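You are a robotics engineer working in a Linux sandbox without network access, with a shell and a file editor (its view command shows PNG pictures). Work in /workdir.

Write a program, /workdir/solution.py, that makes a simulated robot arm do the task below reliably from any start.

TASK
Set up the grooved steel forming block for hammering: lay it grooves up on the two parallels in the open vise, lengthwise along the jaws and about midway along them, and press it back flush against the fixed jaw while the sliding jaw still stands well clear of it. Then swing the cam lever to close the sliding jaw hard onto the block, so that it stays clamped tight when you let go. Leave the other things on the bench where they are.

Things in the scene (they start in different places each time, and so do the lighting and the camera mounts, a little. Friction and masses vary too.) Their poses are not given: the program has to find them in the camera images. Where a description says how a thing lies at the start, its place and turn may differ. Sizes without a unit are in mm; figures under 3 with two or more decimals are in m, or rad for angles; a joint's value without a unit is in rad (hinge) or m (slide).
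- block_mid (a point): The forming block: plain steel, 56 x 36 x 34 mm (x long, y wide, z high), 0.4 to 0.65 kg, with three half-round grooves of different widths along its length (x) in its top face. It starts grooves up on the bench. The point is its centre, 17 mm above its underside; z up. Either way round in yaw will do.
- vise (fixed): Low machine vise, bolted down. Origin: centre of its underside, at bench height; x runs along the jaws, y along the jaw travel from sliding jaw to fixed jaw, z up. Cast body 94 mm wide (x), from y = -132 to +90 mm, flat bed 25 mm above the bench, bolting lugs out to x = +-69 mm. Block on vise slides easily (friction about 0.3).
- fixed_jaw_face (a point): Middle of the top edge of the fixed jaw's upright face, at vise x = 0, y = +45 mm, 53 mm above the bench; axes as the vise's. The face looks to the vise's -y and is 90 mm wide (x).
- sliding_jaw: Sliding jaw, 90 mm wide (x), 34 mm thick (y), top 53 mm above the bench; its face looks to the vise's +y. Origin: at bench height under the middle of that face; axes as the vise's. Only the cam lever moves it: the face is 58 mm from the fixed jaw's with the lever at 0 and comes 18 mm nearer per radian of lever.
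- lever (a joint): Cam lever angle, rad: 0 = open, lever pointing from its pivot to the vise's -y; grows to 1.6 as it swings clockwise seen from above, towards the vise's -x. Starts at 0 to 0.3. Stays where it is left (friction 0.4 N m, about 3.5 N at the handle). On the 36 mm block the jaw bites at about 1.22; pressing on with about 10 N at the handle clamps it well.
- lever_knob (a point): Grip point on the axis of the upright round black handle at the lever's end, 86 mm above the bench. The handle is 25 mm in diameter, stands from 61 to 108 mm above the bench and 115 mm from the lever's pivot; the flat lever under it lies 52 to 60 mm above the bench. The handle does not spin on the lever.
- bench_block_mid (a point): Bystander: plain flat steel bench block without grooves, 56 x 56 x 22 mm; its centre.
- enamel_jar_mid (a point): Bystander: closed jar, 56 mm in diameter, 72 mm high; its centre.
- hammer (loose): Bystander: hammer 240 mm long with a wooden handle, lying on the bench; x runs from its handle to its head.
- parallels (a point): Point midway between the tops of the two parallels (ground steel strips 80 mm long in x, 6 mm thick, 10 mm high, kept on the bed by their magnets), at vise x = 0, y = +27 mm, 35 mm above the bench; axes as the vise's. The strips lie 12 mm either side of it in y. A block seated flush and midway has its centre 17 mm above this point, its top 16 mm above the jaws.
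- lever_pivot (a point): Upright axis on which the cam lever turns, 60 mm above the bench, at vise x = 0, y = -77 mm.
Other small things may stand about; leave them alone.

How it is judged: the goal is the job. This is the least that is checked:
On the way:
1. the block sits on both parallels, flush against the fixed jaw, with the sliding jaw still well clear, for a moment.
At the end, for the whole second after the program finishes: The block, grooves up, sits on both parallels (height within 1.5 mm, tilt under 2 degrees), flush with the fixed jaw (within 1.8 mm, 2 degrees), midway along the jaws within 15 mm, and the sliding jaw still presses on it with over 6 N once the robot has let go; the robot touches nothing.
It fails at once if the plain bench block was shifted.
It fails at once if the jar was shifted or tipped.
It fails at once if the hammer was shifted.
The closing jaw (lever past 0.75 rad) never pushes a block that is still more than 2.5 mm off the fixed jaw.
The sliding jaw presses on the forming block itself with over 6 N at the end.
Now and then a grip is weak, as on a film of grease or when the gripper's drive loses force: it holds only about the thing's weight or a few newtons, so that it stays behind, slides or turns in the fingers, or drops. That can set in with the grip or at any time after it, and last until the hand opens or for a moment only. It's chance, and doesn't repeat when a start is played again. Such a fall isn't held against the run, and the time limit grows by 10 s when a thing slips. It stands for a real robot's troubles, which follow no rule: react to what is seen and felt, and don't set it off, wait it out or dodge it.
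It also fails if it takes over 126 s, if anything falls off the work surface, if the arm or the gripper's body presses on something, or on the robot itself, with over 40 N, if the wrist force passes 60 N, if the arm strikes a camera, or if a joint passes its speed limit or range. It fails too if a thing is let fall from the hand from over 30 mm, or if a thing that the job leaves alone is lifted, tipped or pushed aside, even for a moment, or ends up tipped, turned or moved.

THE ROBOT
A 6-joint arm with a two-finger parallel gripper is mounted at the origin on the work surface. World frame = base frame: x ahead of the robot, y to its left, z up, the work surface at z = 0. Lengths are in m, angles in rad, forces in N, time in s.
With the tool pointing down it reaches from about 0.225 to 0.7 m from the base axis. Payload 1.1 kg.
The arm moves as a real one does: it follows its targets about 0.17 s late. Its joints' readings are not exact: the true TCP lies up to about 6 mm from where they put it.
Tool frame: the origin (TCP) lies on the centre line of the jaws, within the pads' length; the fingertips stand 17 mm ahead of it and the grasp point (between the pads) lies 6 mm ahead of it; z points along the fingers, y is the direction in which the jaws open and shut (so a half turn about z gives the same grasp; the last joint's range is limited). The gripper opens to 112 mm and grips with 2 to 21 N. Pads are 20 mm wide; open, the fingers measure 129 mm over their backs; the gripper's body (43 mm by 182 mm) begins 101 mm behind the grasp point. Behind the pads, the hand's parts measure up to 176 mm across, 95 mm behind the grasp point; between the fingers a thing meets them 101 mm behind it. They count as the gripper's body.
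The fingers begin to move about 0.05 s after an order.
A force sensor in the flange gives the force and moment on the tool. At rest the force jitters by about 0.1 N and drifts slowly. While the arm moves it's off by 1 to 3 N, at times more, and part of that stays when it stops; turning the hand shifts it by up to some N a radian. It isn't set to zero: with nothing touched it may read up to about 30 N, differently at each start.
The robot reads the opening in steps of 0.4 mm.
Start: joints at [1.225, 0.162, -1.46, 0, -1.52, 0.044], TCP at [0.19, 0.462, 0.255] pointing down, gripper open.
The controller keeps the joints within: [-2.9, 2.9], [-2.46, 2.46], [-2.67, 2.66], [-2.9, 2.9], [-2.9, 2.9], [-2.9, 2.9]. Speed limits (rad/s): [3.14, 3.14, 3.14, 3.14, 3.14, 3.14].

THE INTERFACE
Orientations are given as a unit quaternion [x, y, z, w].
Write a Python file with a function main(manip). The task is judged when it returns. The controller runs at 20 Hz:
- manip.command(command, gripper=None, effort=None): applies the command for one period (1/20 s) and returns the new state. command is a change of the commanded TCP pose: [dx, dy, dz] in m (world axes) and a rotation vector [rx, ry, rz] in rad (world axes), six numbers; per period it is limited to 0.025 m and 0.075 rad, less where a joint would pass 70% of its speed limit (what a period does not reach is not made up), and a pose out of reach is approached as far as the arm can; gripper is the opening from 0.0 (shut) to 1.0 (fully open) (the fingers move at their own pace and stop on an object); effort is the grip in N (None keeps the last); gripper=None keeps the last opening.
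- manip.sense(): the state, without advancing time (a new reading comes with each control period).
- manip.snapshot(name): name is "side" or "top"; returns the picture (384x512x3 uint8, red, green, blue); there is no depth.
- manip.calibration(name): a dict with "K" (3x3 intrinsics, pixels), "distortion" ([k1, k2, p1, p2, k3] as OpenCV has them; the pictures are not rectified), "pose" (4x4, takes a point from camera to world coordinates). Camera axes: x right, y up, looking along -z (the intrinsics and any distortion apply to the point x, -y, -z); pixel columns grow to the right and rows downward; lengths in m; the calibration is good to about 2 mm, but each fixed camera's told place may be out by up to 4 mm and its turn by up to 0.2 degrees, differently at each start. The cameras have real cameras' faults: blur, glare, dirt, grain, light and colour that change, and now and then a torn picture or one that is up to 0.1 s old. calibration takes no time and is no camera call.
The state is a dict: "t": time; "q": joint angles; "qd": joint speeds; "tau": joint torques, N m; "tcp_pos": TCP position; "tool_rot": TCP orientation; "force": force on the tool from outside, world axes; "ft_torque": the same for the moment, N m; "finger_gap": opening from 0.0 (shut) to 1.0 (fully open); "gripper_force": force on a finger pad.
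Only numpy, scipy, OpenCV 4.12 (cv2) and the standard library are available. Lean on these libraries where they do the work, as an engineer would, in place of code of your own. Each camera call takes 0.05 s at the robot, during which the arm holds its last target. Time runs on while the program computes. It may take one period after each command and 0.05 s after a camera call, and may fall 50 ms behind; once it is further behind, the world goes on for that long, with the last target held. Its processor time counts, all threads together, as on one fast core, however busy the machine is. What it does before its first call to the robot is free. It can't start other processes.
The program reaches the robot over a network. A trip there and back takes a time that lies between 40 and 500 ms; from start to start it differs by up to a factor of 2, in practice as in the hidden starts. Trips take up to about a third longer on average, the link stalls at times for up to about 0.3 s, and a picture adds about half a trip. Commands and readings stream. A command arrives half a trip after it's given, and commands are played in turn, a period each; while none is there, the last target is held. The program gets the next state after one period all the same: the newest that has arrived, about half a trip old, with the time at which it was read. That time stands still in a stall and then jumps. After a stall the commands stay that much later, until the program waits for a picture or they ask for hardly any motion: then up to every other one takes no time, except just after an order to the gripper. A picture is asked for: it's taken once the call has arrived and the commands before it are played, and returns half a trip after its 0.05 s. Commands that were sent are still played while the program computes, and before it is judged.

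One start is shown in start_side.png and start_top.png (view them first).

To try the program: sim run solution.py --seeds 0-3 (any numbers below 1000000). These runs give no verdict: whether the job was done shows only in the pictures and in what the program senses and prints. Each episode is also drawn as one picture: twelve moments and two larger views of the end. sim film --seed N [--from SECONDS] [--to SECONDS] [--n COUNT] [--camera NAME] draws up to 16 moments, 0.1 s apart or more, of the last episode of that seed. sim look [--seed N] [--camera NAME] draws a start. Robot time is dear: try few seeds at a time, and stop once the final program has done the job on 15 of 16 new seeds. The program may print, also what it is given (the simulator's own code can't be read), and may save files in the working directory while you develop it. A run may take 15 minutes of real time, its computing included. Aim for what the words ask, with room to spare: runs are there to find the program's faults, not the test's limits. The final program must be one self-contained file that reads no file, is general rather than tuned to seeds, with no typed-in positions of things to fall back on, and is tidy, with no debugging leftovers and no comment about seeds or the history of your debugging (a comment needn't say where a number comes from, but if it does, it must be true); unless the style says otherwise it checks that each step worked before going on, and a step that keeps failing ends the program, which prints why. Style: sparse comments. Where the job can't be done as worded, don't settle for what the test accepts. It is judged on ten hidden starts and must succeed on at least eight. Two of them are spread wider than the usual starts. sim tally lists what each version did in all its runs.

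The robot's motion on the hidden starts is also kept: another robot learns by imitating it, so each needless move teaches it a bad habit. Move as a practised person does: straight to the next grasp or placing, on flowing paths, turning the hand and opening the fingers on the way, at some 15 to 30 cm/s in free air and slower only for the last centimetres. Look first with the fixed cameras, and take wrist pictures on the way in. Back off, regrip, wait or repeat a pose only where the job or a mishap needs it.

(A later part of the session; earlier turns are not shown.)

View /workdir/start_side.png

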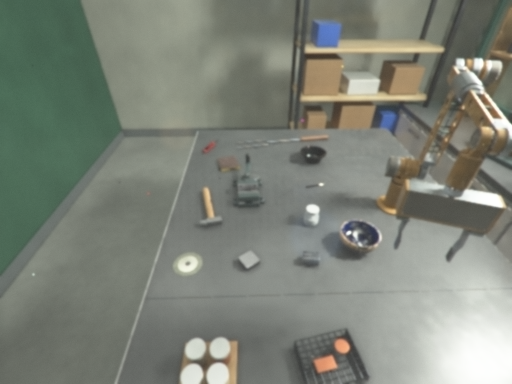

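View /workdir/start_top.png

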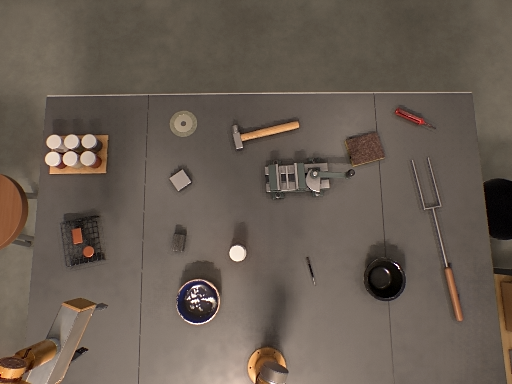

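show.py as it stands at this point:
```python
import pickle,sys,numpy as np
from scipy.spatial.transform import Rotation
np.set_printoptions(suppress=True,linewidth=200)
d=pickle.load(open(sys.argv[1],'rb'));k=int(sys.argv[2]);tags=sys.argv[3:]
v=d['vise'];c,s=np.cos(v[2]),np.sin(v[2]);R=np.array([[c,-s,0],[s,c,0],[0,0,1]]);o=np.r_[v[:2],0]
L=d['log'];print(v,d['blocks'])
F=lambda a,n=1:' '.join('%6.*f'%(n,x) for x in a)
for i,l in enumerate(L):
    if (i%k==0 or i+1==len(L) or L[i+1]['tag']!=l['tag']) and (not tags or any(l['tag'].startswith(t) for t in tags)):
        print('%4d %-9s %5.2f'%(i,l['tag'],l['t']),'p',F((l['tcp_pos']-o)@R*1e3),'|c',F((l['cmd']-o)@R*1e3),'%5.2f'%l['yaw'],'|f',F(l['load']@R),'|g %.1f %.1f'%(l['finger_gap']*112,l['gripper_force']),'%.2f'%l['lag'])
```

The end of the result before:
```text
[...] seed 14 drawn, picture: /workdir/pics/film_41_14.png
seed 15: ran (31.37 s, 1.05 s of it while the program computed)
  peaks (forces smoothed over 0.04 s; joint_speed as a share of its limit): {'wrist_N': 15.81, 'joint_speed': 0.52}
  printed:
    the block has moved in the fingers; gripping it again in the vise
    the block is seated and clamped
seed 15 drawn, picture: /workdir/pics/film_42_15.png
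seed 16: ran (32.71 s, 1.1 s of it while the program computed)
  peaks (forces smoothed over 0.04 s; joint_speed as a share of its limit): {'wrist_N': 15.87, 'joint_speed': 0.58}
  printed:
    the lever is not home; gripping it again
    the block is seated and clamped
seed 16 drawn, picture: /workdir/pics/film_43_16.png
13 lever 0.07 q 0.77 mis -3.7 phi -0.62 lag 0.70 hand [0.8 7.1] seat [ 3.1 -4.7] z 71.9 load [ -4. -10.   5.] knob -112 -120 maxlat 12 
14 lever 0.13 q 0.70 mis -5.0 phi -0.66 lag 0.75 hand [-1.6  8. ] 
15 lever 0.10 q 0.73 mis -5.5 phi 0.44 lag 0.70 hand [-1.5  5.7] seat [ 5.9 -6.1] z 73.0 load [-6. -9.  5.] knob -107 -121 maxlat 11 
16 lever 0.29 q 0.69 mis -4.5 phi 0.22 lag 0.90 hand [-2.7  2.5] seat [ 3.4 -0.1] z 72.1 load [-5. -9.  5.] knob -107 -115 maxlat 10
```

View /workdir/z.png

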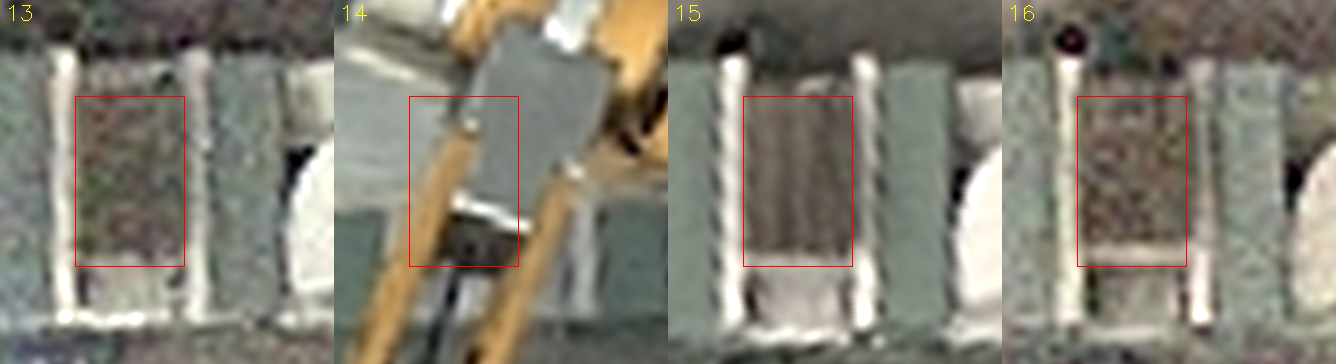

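```bash
cd /workdir; python3 show.py logs/r14.pkl 4 carry seat press place| tail -n 110 | head -75; python3 show.py logs/r16.pkl 5 swing clamp | tail -n 55; python3 show.py logs/r13.pkl 4 carry.gli step place | head -30;  sim film --seed 14 --from 13 --to 19 --n 8 --camera side
```

```text
[ 0.5120054  -0.162203    0.17662099  0.12675667] [(np.float64(-4.9532474601572), array([ 0.37725705,  0.19575463,  2.66038776,  0.01824939, -0.01000476,  0.0018991 , -0.00069873]))]
  56 carry.gli  6.81 p  -69.9  375.8   36.8 |c  -69.8  376.1   38.6 -0.48 |f   -0.2   -2.3    0.9 |g 35.8 21.0 0.65
  60 carry.gli  7.05 p  -69.9  376.1   36.8 |c  -69.7  375.6   58.9 -0.48 |f   -0.1   -2.5    1.0 |g 35.8 21.0 0.65
  64 carry.gli  7.28 p  -69.9  376.1   36.8 |c  -67.8  365.3   98.2 -0.47 |f    0.0   -2.6    1.1 |g 35.8 21.0 0.65
  68 carry.gli  7.45 p  -70.1  376.7   36.8 |c  -62.3  334.1  121.8 -0.41 |f    0.1   -2.4    0.9 |g 35.8 21.0 0.65
  72 carry.gli  7.62 p  -75.2  379.1   45.2 |c  -53.7  286.4  130.9 -0.32 |f    0.4   -0.5   -5.9 |g 35.4 21.0 0.65
  73 carry.gli  7.72 p  -70.4  379.2   61.6 |c  -51.6  274.3  131.9 -0.29 |f   -0.1    0.1   -6.3 |g 13.8 0.0 0.65
  74 place.gli  7.77 p  -68.7  378.6   71.5 |c  -51.6  274.3  131.9 -0.29 |f   -0.1    0.1   -4.5 |g 4.7 0.0 0.65
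 116 carry.gli 10.65 p  -65.1  372.0   37.1 |c  -65.2  372.0   51.3 -0.48 |f   -2.3   -1.1    3.2 |g 35.8 21.0 0.65
 120 carry.gli 10.80 p  -65.1  372.0   37.1 |c  -64.1  365.9   89.0 -0.48 |f   -2.6   -1.2    3.9 |g 35.8 21.0 0.65
 124 carry.gli 11.03 p  -65.0  372.0   37.1 |c  -59.5  341.4  117.0 -0.43 |f   -2.7   -1.3    4.4 |g 35.8 21.0 0.65
 128 carry.gli 11.27 p  -69.3  370.2   40.7 |c  -51.2  295.9  129.5 -0.34 |f   -0.2   -0.5   -2.0 |g 35.8 21.0 0.65
 132 carry.gli 11.40 p  -70.4  369.9   59.0 |c  -42.3  247.7  132.9 -0.23 |f   -0.3   -0.4   -6.3 |g 35.8 21.0 0.70
 136 carry.gli 11.66 p  -63.4  353.4  102.7 |c  -33.5  199.4  133.5 -0.11 |f    0.4    0.4   -5.7 |g 35.8 21.0 0.70
 140 carry.gli 11.85 p  -56.2  317.2  119.9 |c  -24.6  151.1  133.4  0.01 |f    0.3    0.3   -5.2 |g 35.8 21.0 0.70
 144 carry.gli 12.06 p  -46.9  268.6  128.2 |c  -15.7  102.8  132.8  0.11 |f    0.3   -0.0   -6.2 |g 35.8 21.0 0.70
 148 carry.gli 12.23 p  -38.7  226.7  130.1 |c   -6.8   54.5  130.4  0.18 |f    0.3    0.0   -6.5 |g 35.8 21.0 0.70
 152 carry.gli 12.42 p  -30.3  182.7  130.4 |c   -0.1   17.9  121.4  0.18 |f    0.2    0.1   -6.0 |g 35.8 21.0 0.70
 156 carry.gli 12.60 p  -21.8  138.7  130.1 |c    1.4    9.5  105.8  0.18 |f    0.2    0.1   -6.3 |g 35.8 21.0 0.70
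 160 carry.gli 12.73 p  -15.6  106.6  129.5 |c    1.5    9.2   97.1  0.18 |f    0.2    0.1   -5.4 |g 35.8 21.0 0.75
 164 carry.gli 13.02 p   -4.7   39.9  124.0 |c    1.5    9.1   93.1  0.18 |f    0.4    0.1   -6.4 |g 35.8 21.0 0.75
 168 carry.cre 13.22 p   -0.3   18.2  115.1 |c    1.5    9.1   90.7  0.18 |f   -0.2   -0.5   -0.2 |g 35.8 21.0 0.75
 172 carry.cre 13.44 p    2.9   10.3  103.8 |c    1.5    9.1   88.3  0.18 |f   -0.2   -0.1    0.0 |g 35.8 21.0 0.75
 176 carry.cre 13.65 p    2.9    9.7   97.1 |c    1.5    9.1   85.9  0.18 |f    0.0    0.1    0.2 |g 35.8 21.0 0.75
 180 carry.cre 13.82 p    2.2    9.7   93.7 |c    1.5    9.1   83.5  0.18 |f   -0.2    0.1   -0.2 |g 35.8 21.0 0.75
 184 carry.cre 13.99 p    1.9    9.6   91.2 |c    1.5    9.1   81.1  0.18 |f   -0.1    0.2    0.4 |g 35.8 21.0 0.75
 188 carry.cre 14.24 p    0.9    9.6   89.6 |c    1.5    9.1   78.7  0.18 |f   -0.2    0.1    1.2 |g 29.1 0.0 0.75
 192 seat.rel  14.45 p    3.3    8.5   88.5 |c    1.1    9.5   86.6  0.18 |f   -0.3    0.1    5.7 |g 0.4 0.0 0.75
 196 seat.rel  14.66 p    2.7    8.9   86.5 |c    0.9    9.6   89.6  0.18 |f   -0.6    0.2    7.3 |g 0.4 3.0 0.75
 198 seat.rel  14.74 p    2.8    8.7   86.4 |c    0.9    9.6   89.6  0.18 |f   -1.7    0.8   11.9 |g 0.4 3.9 0.75
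 200 seat.gli  14.84 p    3.0    7.8   86.3 |c    1.0    9.6   85.7  0.18 |f   -2.5    1.0   14.2 |g 0.4 4.6 0.75
 204 seat.gli  15.00 p    3.0    6.8   86.2 |c    1.4    9.6   75.5  0.18 |f   -2.4    0.2   14.9 |g 0.4 3.9 0.75
 206 seat.gli  15.17 p    2.8    8.2   86.3 |c    1.5    9.6   72.1  0.18 |f   -1.5    0.1   14.3 |g 0.8 1.1 0.75
 208 seat.wai  15.22 p    1.8    9.6   86.3 |c    1.5    9.6   72.1  0.18 |f    0.1   -0.2    9.6 |g 4.3 0.6 0.75
 212 seat.wai  15.44 p    0.0   12.0   86.9 |c    1.5    9.6   72.1  0.18 |f   -0.3    0.2    5.9 |g 32.7 0.0 0.75
 216 seat.wai  15.65 p    2.2    8.7   83.7 |c    1.5    9.6   72.1  0.18 |f   -0.3    0.1    6.2 |g 60.6 0.0 0.75
 220 seat.wai  15.85 p    0.8    9.3   75.1 |c    1.5    9.6   72.1  0.18 |f   -0.4    0.1    6.0 |g 66.1 0.0 0.75
 224 seat.wai  16.05 p    1.1    9.3   73.1 |c    1.5    9.6   72.1  0.18 |f   -0.3    0.1    5.5 |g 66.1 0.0 0.75
 227 seat.wai  16.07 p    1.2    9.3   73.1 |c    1.5    9.6   72.1  0.18 |f   -0.3    0.1    5.8 |g 66.1 0.0 0.75
 228 seat.clo  16.07 p    1.2    9.3   73.1 |c    1.5    9.6   72.1  0.18 |f   -0.0   -0.0    5.0 |g 66.1 0.0 0.75
 232 seat.clo  16.46 p    1.6   10.1   72.6 |c    1.5    9.6   72.1  0.18 |f    0.0    0.0    5.2 |g 66.1 0.0 0.75
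 236 seat.clo  16.66 p    1.6   10.2   72.6 |c    1.5    9.6   72.1  0.18 |f   -0.0    0.1    5.1 |g 66.1 0.0 0.75
 240 seat.clo  16.83 p    1.6   10.4   72.6 |c    1.5    9.6   72.1  0.18 |f    0.0    0.1    5.3 |g 56.7 1.3 0.75
 244 seat.clo  17.04 p    3.9   17.6   74.2 |c    1.5    9.6   72.1  0.18 |f   -1.0    8.1   11.4 |g 29.5 17.8 0.75
 248 seat.clo  17.23 p    5.3   15.3   77.9 |c    1.5    9.6   72.1  0.18 |f   -4.2    6.3   21.6 |g 20.5 20.8 0.75
 249 seat.clo  17.27 p    5.3   15.3   77.9 |c    1.5    9.6   72.1  0.18 |f   -4.2    6.1   21.4 |g 20.5 20.7 0.75
 252 seat.rel  17.38 p    5.3   15.3   77.9 |c    4.0   13.2   75.8  0.18 |f   -4.0    6.0   20.9 |g 20.5 20.7 0.75
 256 seat.rel  17.58 p    5.3   15.3   77.9 |c    5.3   15.3   77.9  0.18 |f   -4.0    5.9   21.0 |g 20.5 20.7 0.75
 258 seat.rel  17.76 p    5.3   15.3   77.9 |c    5.3   15.3   77.9  0.18 |f   -4.0    5.9   20.8 |g 20.5 20.7 0.75
 260 seat.gli  17.84 p    5.3   15.3   77.9 |c    3.3   15.3   74.9  0.18 |f   -4.0    5.9   20.9 |g 20.5 20.5 0.75
 262 seat.gli  17.92 p    5.5   14.9   78.5 |c    1.5   15.3   72.1  0.18 |f   -3.8    5.8   20.3 |g 18.9 20.6 0.75
 264 seat.wai  18.01 p    6.4   13.4   80.9 |c    1.5   15.3   72.1  0.18 |f   -3.7    4.1   19.8 |g 13.4 20.7 0.75
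 268 seat.wai  18.21 p    6.6   15.2   79.2 |c    1.5   15.3   72.1  0.18 |f   -1.4    1.0   13.6 |g 23.2 0.0 0.75
 272 seat.wai  18.43 p    4.4   16.8   75.7 |c    1.5   15.3   72.1  0.18 |f    0.1    0.2    4.8 |g 53.1 0.0 0.75
 276 seat.wai  18.58 p    1.8   16.4   72.4 |c    1.5   15.3   72.1  0.18 |f    0.1    0.0    5.0 |g 65.3 0.0 0.75
 280 seat.wai  18.86 p    1.0   15.1   71.7 |c    1.5   15.3   72.1  0.18 |f    0.0    0.1    5.4 |g 66.1 0.0 0.75
 283 seat.wai  19.00 p    1.0   15.0   71.7 |c    1.5   15.3   72.1  0.18 |f    0.0    0.0    5.5 |g 66.1 0.0 0.75
 284 seat.clo  19.05 p    1.0   15.0   71.6 |c    1.5   15.3   72.1  0.18 |f    0.0    0.0    5.2 |g 66.1 0.0 0.75
 288 seat.clo  19.27 p    1.1   15.0   72.2 |c    1.5   15.3   72.1  0.18 |f    0.0    0.0    5.2 |g 66.1 0.0 0.75
 292 seat.clo  19.46 p    1.4   15.3   72.5 |c    1.5   15.3   72.1  0.18 |f   -0.0    0.0    5.5 |g 66.1 0.0 0.75
 296 seat.clo  19.66 p    1.5   15.7   72.6 |c    1.5   15.3   72.1  0.18 |f    0.0   -0.0    5.3 |g 51.5 0.0 0.75
 300 seat.clo  19.84 p    3.1   17.2   75.4 |c    1.5   15.3   72.1  0.18 |f   -1.0    1.1    8.2 |g 27.1 14.1 0.75
 304 seat.clo  20.05 p    4.7   12.9   81.7 |c    1.5   15.3   72.1  0.18 |f   -3.0    1.7   19.9 |g 11.4 20.6 0.75
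 306 seat.clo  20.16 p    4.8   12.9   81.8 |c    1.5   15.3   72.1  0.18 |f   -2.9    1.6   19.6 |g 11.0 20.5 0.75
 308 seat.rel  20.26 p    4.7   12.9   81.8 |c    2.9   14.3   76.1  0.18 |f   -2.8    1.6   19.2 |g 11.0 20.5 0.75
 312 seat.rel  20.31 p    4.8   12.9   81.8 |c    4.8   12.9   81.8  0.18 |f   -2.7    1.6   19.1 |g 11.0 20.5 0.75
 315 seat.rel  20.60 p    4.7   12.9   81.8 |c    4.8   12.9   81.8  0.18 |f   -2.7    1.6   19.0 |g 11.0 20.5 0.75
 316 seat.gli  20.62 p    4.7   12.9   81.8 |c    4.2   12.9   80.1  0.18 |f   -2.7    1.6   19.1 |g 11.0 20.5 0.75
 320 seat.gli  20.84 p    4.8   12.8   81.9 |c    1.5   12.9   72.1  0.18 |f   -2.7    1.7   19.1 |g 11.0 20.5 0.75
 324 seat.wai  21.04 p    6.0   10.0   86.1 |c    1.5   12.9   72.1  0.18 |f   -2.8   -1.0   18.1 |g 0.8 11.4 0.75
 328 seat.wai  21.23 p    3.8   15.1   82.7 |c    1.5   12.9   72.1  0.18 |f    0.0   -0.4    5.1 |g 20.9 0.0 0.75
 332 seat.wai  21.43 p    5.6   15.5   79.6 |c    1.5   12.9   72.1  0.18 |f    0.0    0.1    5.1 |g 46.8 0.0 0.75
 336 seat.wai  21.60 p    2.7   14.7   74.1 |c    1.5   12.9   72.1  0.18 |f    0.0    0.0    5.0 |g 64.9 0.0 0.75
 340 seat.wai  21.82 p    1.4   13.4   72.8 |c    1.5   12.9   72.1  0.18 |f   -0.0   -0.0    5.1 |g 66.1 0.0 0.75
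 341 seat.wai  21.87 p    1.3   13.2   72.7 |c    1.5   12.9   72.1  0.18 |f   -0.0    0.0    5.4 |g 66.1 0.0 0.75
 255 clamp.gli 19.09 p    0.2  -37.7  120.4 |c  -25.0 -169.7   98.1  1.19 |f    0.3   -0.1    4.2 |g 66.1 0.0 0.80
 260 clamp.gli 19.38 p   -5.1  -79.8  118.8 |c  -29.0 -184.5   93.1  1.19 |f    0.7    0.0    4.3 |g 66.1 0.0 0.85
 262 clamp.gli 19.50 p   -7.5  -95.7  116.8 |c  -29.8 -187.4   92.0  1.19 |f    0.9    0.1    4.4 |g 66.1 0.0 0.80
 265 clamp.wai 19.60 p  -10.2 -112.7  114.1 |c  -29.8 -187.4   92.0  1.19 |f    1.0    0.3    4.4 |g 66.1 0.0 0.80
 270 clamp.clo 19.78 p  -17.4 -149.8  107.9 |c  -29.8 -187.4   92.0  1.19 |f    0.3   -0.2   -0.0 |g 66.1 0.0 0.85
 275 clamp.clo 20.15 p  -27.6 -183.1   96.4 |c  -29.8 -187.4   92.0  1.19 |f    0.4   -0.2    0.1 |g 66.1 0.0 0.80
 280 clamp.clo 20.37 p  -29.5 -186.4   93.2 |c  -29.8 -187.4   92.0  1.19 |f    0.4   -0.2    0.2 |g 51.5 0.0 0.80
 285 clamp.clo 20.59 p  -31.3 -186.1   92.5 |c  -29.8 -187.4   92.0  1.19 |f   -0.2   -0.0    0.9 |g 24.8 15.0 0.80
 287 clamp.clo 20.62 p  -31.2 -186.1   92.5 |c  -29.8 -187.4   92.0  1.19 |f   -2.7    0.5    3.4 |g 24.8 15.0 0.80
 290 swing.fol 20.77 p  -31.1 -186.2   92.5 |c  -37.9 -184.7   92.0  1.11 |f   -3.1    0.7    3.6 |g 24.8 15.0 0.80
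 295 swing.fol 21.13 p  -30.5 -186.3   92.5 |c  -68.2 -167.6   92.0  0.81 |f   -4.8    0.9    4.6 |g 24.8 15.0 0.80
 300 swing.fol 21.30 p  -30.4 -186.4   92.5 |c  -93.4 -140.2   92.0  0.48 |f   -5.3    1.0    5.1 |g 24.8 15.0 0.80
 305 swing.fol 21.56 p  -30.4 -186.4   92.5 |c -103.2 -121.8   92.0  0.30 |f   -5.2    0.8    6.2 |g 24.8 15.1 0.80
 308 swing.fol 21.79 p  -46.3 -179.4   92.3 |c -105.3 -116.6   92.0  0.25 |f    1.6   -0.5    2.6 |g 26.8 2.0 0.80
 310 swing.ste 21.87 p  -55.5 -174.6   92.4 |c -105.6 -115.6   92.0  0.25 |f    4.2   -1.4    1.3 |g 27.1 2.0 0.80
 315 swing.ste 22.01 p  -72.0 -162.9   92.5 |c -106.4 -113.0   92.0  0.25 |f    2.5   -3.0    1.0 |g 27.9 2.0 0.80
 317 swing.ste 22.11 p  -81.8 -152.6   92.5 |c -106.7 -111.9   92.0  0.25 |f    2.0   -3.4    0.7 |g 32.7 2.0 0.85
 320 clamp.rel 22.38 p  -95.9 -131.3   92.5 |c -102.8 -118.5   92.1  0.25 |f    0.8   -3.6    2.0 |g 42.1 2.0 0.90
 325 clamp.rel 22.57 p  -99.6 -125.0   92.6 |c  -92.8 -135.0   92.3  0.25 |f    0.1   -3.9    2.1 |g 41.7 2.0 0.90
 330 clamp.rel 22.88 p -105.9 -115.2   92.8 |c  -84.3 -148.9   92.4  0.25 |f   -0.7   -4.3    3.2 |g 40.5 2.0 0.90
 335 clamp.rel 23.14 p -106.0 -115.5   91.9 |c  -82.5 -151.9   92.5  0.25 |f   -1.2   -4.4    3.8 |g 25.2 1.9 0.90
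 336 clamp.rel 23.19 p -104.8 -115.2   90.9 |c  -82.5 -151.9   92.5  0.25 |f   -1.9   -3.2    3.5 |g 25.2 1.9 0.90
 340 clamp.wai 23.37 p  -98.4 -122.2   89.1 |c  -82.5 -151.9   92.5  0.25 |f   -4.8    3.1    2.7 |g 37.8 2.0 0.90
 345 clamp.wai 23.63 p  -89.8 -136.2   88.3 |c  -82.5 -151.9   92.5  0.25 |f   -4.9    2.6    1.1 |g 40.1 2.1 0.90
 350 clamp.wai 23.81 p  -82.6 -145.6   91.6 |c  -82.5 -151.9   92.5  0.25 |f   -0.7    0.6   -0.2 |g 54.7 0.0 0.90
 354 clamp.wai 24.02 p  -81.4 -150.2   93.3 |c  -82.5 -151.9   92.5  0.25 |f   -0.0    0.8   -0.3 |g 65.7 0.0 0.90
 355 clamp.gli 24.07 p  -82.6 -149.6   93.3 |c  -82.1 -152.8   92.4  0.28 |f   -0.0    0.8    0.0 |g 66.1 0.0 0.90
 360 clamp.gli 24.39 p  -82.9 -151.8   93.2 |c  -81.2 -154.8   92.2  0.59 |f   -0.5    0.3    0.9 |g 66.1 0.0 0.90
 362 clamp.gli 24.49 p  -82.7 -151.7   93.2 |c  -80.4 -156.5   92.0  0.66 |f   -0.5    0.4    0.4 |g 66.1 0.0 0.90
 365 clamp.wai 24.61 p  -82.6 -151.7   93.1 |c  -80.4 -156.5   92.0  0.66 |f   -0.5    0.4   -0.0 |g 66.1 0.0 0.90
 370 clamp.clo 24.90 p  -81.5 -150.8   92.7 |c  -80.4 -156.5   92.0  0.66 |f    0.1    0.7   -0.1 |g 66.1 1.5 0.90
 375 clamp.clo 25.11 p  -79.5 -150.8   92.5 |c  -80.4 -156.5   92.0  0.66 |f    1.8    4.3   -0.3 |g 66.1 0.8 0.90
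 380 clamp.clo 25.35 p  -81.1 -151.9   91.9 |c  -80.4 -156.5   92.0  0.66 |f    0.3    4.0    0.5 |g 56.7 1.6 0.90
 385 clamp.clo 25.65 p  -81.4 -155.9   92.0 |c  -80.4 -156.5   92.0  0.66 |f   -1.8    2.9    1.6 |g 24.8 15.0 0.90
 387 clamp.clo 25.75 p  -81.4 -155.9   92.0 |c  -80.4 -156.5   92.0  0.66 |f   -1.7    3.0    0.9 |g 24.8 15.0 0.90
 390 swing.fol 25.88 p  -81.4 -155.9   92.0 |c  -85.8 -150.5   92.0  0.59 |f   -1.9    3.3    0.9 |g 24.8 15.0 0.90
 395 swing.fol 26.12 p  -81.3 -155.9   92.0 |c -100.5 -127.7   92.0  0.36 |f   -2.7    3.4    1.2 |g 24.8 15.0 0.90
 400 swing.fol 26.38 p  -81.3 -156.0   92.0 |c -105.3 -116.6   92.0  0.25 |f   -3.3    3.4    0.8 |g 24.8 15.0 0.90
 405 swing.ste 26.60 p  -81.5 -155.4   92.0 |c -106.1 -113.9   92.0  0.25 |f   -1.7    0.8   -0.8 |g 24.8 15.0 0.90
 410 swing.ste 26.80 p  -92.4 -141.9   92.0 |c -106.9 -111.3   92.0  0.25 |f    0.1   -1.2   -2.3 |g 24.8 15.0 0.90
 415 swing.ste 27.11 p -101.1 -127.3   92.1 |c -107.8 -108.6   92.0  0.25 |f   -0.1   -1.5   -1.5 |g 24.8 15.0 0.90
 420 swing.ste 27.29 p -103.1 -122.9   92.1 |c -108.5 -106.1   92.0  0.25 |f   -0.3   -4.5   -2.4 |g 24.8 15.0 0.90
 425 swing.ste 27.62 p -105.1 -119.1   92.2 |c -109.0 -104.5   92.0  0.25 |f    0.9   -6.6   -3.8 |g 24.8 15.0 0.90
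 430 swing.ste 27.85 p -106.2 -116.8   92.2 |c -109.5 -103.1   92.0  0.25 |f    0.2   -6.6   -3.4 |g 24.8 15.0 0.90
 435 swing.ste 28.11 p -106.9 -115.5   92.2 |c -109.9 -101.8   92.0  0.25 |f    0.1   -7.1   -3.5 |g 24.8 15.0 0.90
 440 swing.ste 28.36 p -107.0 -115.3   92.2 |c -110.1 -101.0   92.0  0.25 |f    0.9   -9.1   -4.4 |g 24.8 15.0 0.90
 445 swing.ste 28.53 p -107.0 -115.2   92.2 |c -110.3 -100.3   92.0  0.25 |f    1.4   -9.8   -4.9 |g 24.8 15.0 0.90
 446 swing.ste 28.58 p -107.0 -115.2   92.2 |c -110.4 -100.2   92.0  0.25 |f    1.5  -10.0   -4.8 |g 24.8 15.0 0.90
 450 clamp.rel 28.89 p -107.1 -115.0   92.2 |c -108.5 -109.0   92.1  0.25 |f    2.1  -11.0   -5.5 |g 24.8 15.0 0.90
 455 clamp.rel 29.08 p -107.2 -114.8   92.2 |c -107.4 -114.2   92.2  0.25 |f    2.8  -12.1   -6.1 |g 24.8 15.0 0.90
 457 clamp.rel 29.18 p -107.2 -114.8   92.2 |c -107.4 -114.2   92.2  0.25 |f    3.0  -12.4   -6.1 |g 24.8 15.0 0.90
 460 clamp.gli 29.37 p -107.2 -114.8   92.2 |c -107.4 -114.2   99.8  0.25 |f    3.3  -12.7   -6.5 |g 24.8 15.0 0.90
 465 clamp.gli 29.62 p -107.2 -115.2   92.2 |c -107.4 -114.2  131.6  0.25 |f    3.2   -7.9   -6.1 |g 24.8 15.0 0.90
 470 clamp.gli 29.88 p -107.3 -111.2   94.3 |c -107.4 -114.2  148.8  0.25 |f    0.1   -0.5   -0.5 |g 48.0 0.0 0.90
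 472 clamp.gli 29.98 p -107.1 -110.4   95.2 |c -107.4 -114.2  152.2  0.25 |f    0.0   -0.1    0.1 |g 61.4 0.0 0.90
[ 0.50833061 -0.05389185 -0.14138682  0.06523304] [(np.float64(-3.7168256082747204), array([ 0.31994904,  0.34149609,  2.37674345,  0.01345001, -0.01104692, -0.0009768 , -0.00105776])), (np.float64(-4.232727263622956), array([ 0.39371344,  0.19678596,  2.53895771,  0.01760241, -0.01292771, -0.00231041, -0.00152868]))]
  56 carry.gli  9.49 p -242.5  364.5   36.6 |c -242.2  364.9   38.6 -0.76 |f   -0.2   -2.1    0.3 |g 35.8 21.0 0.70
  60 carry.gli  9.62 p -242.5  364.5   36.6 |c -241.8  364.4   58.7 -0.76 |f   -0.2   -2.5    0.5 |g 35.8 21.0 0.70
  64 carry.gli  9.86 p -242.5  364.6   36.6 |c -233.3  354.0   88.9 -0.76 |f   -0.4   -2.8    1.6 |g 35.8 21.0 0.70
  68 carry.gli 10.08 p -243.4  365.1   37.0 |c -208.1  323.1  104.5 -0.72 |f   -0.1   -2.2    0.4 |g 35.8 21.0 0.70
  72 carry.gli 10.28 p -245.1  363.2   58.4 |c -177.6  284.7  109.6 -0.63 |f   -0.2   -0.2   -7.9 |g 35.8 21.0 0.70
  76 carry.gli 10.47 p -236.3  357.6   84.4 |c -147.7  245.5  111.2 -0.53 |f   -0.3    0.7   -5.4 |g 35.8 21.0 0.70
  80 carry.gli 10.62 p -219.8  338.4   98.4 |c -119.1  205.3  111.5 -0.42 |f   -0.5    0.3   -5.3 |g 35.8 21.0 0.65
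  84 carry.gli 10.83 p -186.4  300.6  110.2 |c  -92.0  164.1  111.5 -0.32 |f   -0.2    0.1   -5.9 |g 35.8 21.0 0.65
  88 carry.gli 11.01 p -160.0  266.3  112.8 |c  -66.3  122.0  111.3 -0.23 |f    0.0   -0.1   -5.7 |g 35.8 21.0 0.65
  90 carry.gli 11.17 p -136.4  234.5  115.1 |c  -53.9  100.7  111.1 -0.19 |f   -0.1   -0.2   -5.3 |g 15.3 0.0 0.65
  92 step_.gli 11.27 p -122.1  214.3  116.5 |c  -53.9  100.5  115.6 -0.19 |f   -0.1   -0.2   -1.5 |g 2.0 0.0 0.65
  96 step_.gli 11.48 p  -92.1  170.0  117.7 |c  -55.2   94.7  139.0 -0.19 |f    0.1   -0.0   -0.7 |g 0.4 0.0 0.65
 100 step_.gli 11.62 p  -73.6  140.2  117.7 |c  -60.2   72.2  157.1 -0.19 |f   -0.0   -0.0   -0.7 |g 0.4 0.0 0.65
 104 step_.gli 11.81 p  -53.7  107.8  119.3 |c  -63.7   56.7  159.8 -0.19 |f    0.2   -0.3   -0.8 |g 11.8 0.0 0.65
 107 step_.gli 11.93 p  -52.7  101.5  124.3 |c  -65.0   50.9  160.0 -0.19 |f    0.1    0.4   -1.2 |g 28.3 0.0 0.65
 108 step_.wai 12.07 p  -54.5   96.7  137.0 |c  -65.0   50.9  160.0 -0.19 |f    0.1    0.1   -1.4 |g 46.0 0.0 0.65
 112 step_.wai 12.22 p  -57.9   82.3  152.7 |c  -65.0   50.9  160.0 -0.19 |f   -0.0    0.4   -0.3 |g 64.1 0.0 0.65
 160 carry.gli 19.38 p -147.3  224.7   36.9 |c -147.1  225.1   51.6 -0.60 |f   -1.2   -1.2    1.0 |g 36.6 20.6 0.60
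 164 carry.gli 19.60 p -147.3  224.7   36.9 |c -142.5  220.2   85.9 -0.59 |f   -1.5   -1.5    1.6 |g 36.6 20.6 0.60
 168 carry.gli 19.81 p -147.3  224.7   37.0 |c -123.6  200.0  104.9 -0.53 |f   -1.5   -1.5    2.0 |g 36.6 20.5 0.60
 172 carry.gli 19.99 p -152.0  220.9   50.2 |c  -91.2  163.3  110.9 -0.43 |f    0.2    0.0   -7.3 |g 36.6 20.5 0.60
 176 carry.gli 20.17 p -144.4  222.1   78.9 |c  -61.1  123.7  111.5 -0.31 |f   -0.3    0.4   -6.3 |g 36.6 20.5 0.60
 180 carry.gli 20.41 p -126.2  200.0  100.5 |c  -35.0   81.3  111.3 -0.20 |f   -0.2    0.3   -5.9 |g 36.6 20.5 0.65
 184 carry.gli 20.60 p  -95.0  168.8  108.5 |c  -13.3   39.8  110.1 -0.14 |f   -0.0    0.0   -6.5 |g 36.6 20.5 0.65
 188 carry.gli 20.78 p  -71.0  136.0  109.8 |c   -2.2   17.0  106.6 -0.14 |f    0.6   -0.6   -6.1 |g 36.6 20.5 0.65
 192 carry.gli 20.93 p  -54.8  111.1  109.7 |c    1.3    9.8   99.0 -0.14 |f   -0.3    1.0   -6.2 |g 36.6 20.5 0.65
 196 carry.gli 21.21 p  -20.3   53.8  108.8 |c    1.4    9.5   93.7 -0.14 |f    0.3   -0.1   -6.1 |g 36.6 20.5 0.65
 197 carry.gli 21.23 p  -18.0   48.4  108.5 |c    1.4    9.5   92.9 -0.14 |f    0.4   -0.1   -6.1 |g 36.6 20.5 0.65
picture: /workdir/pics/part_0_14.png
```

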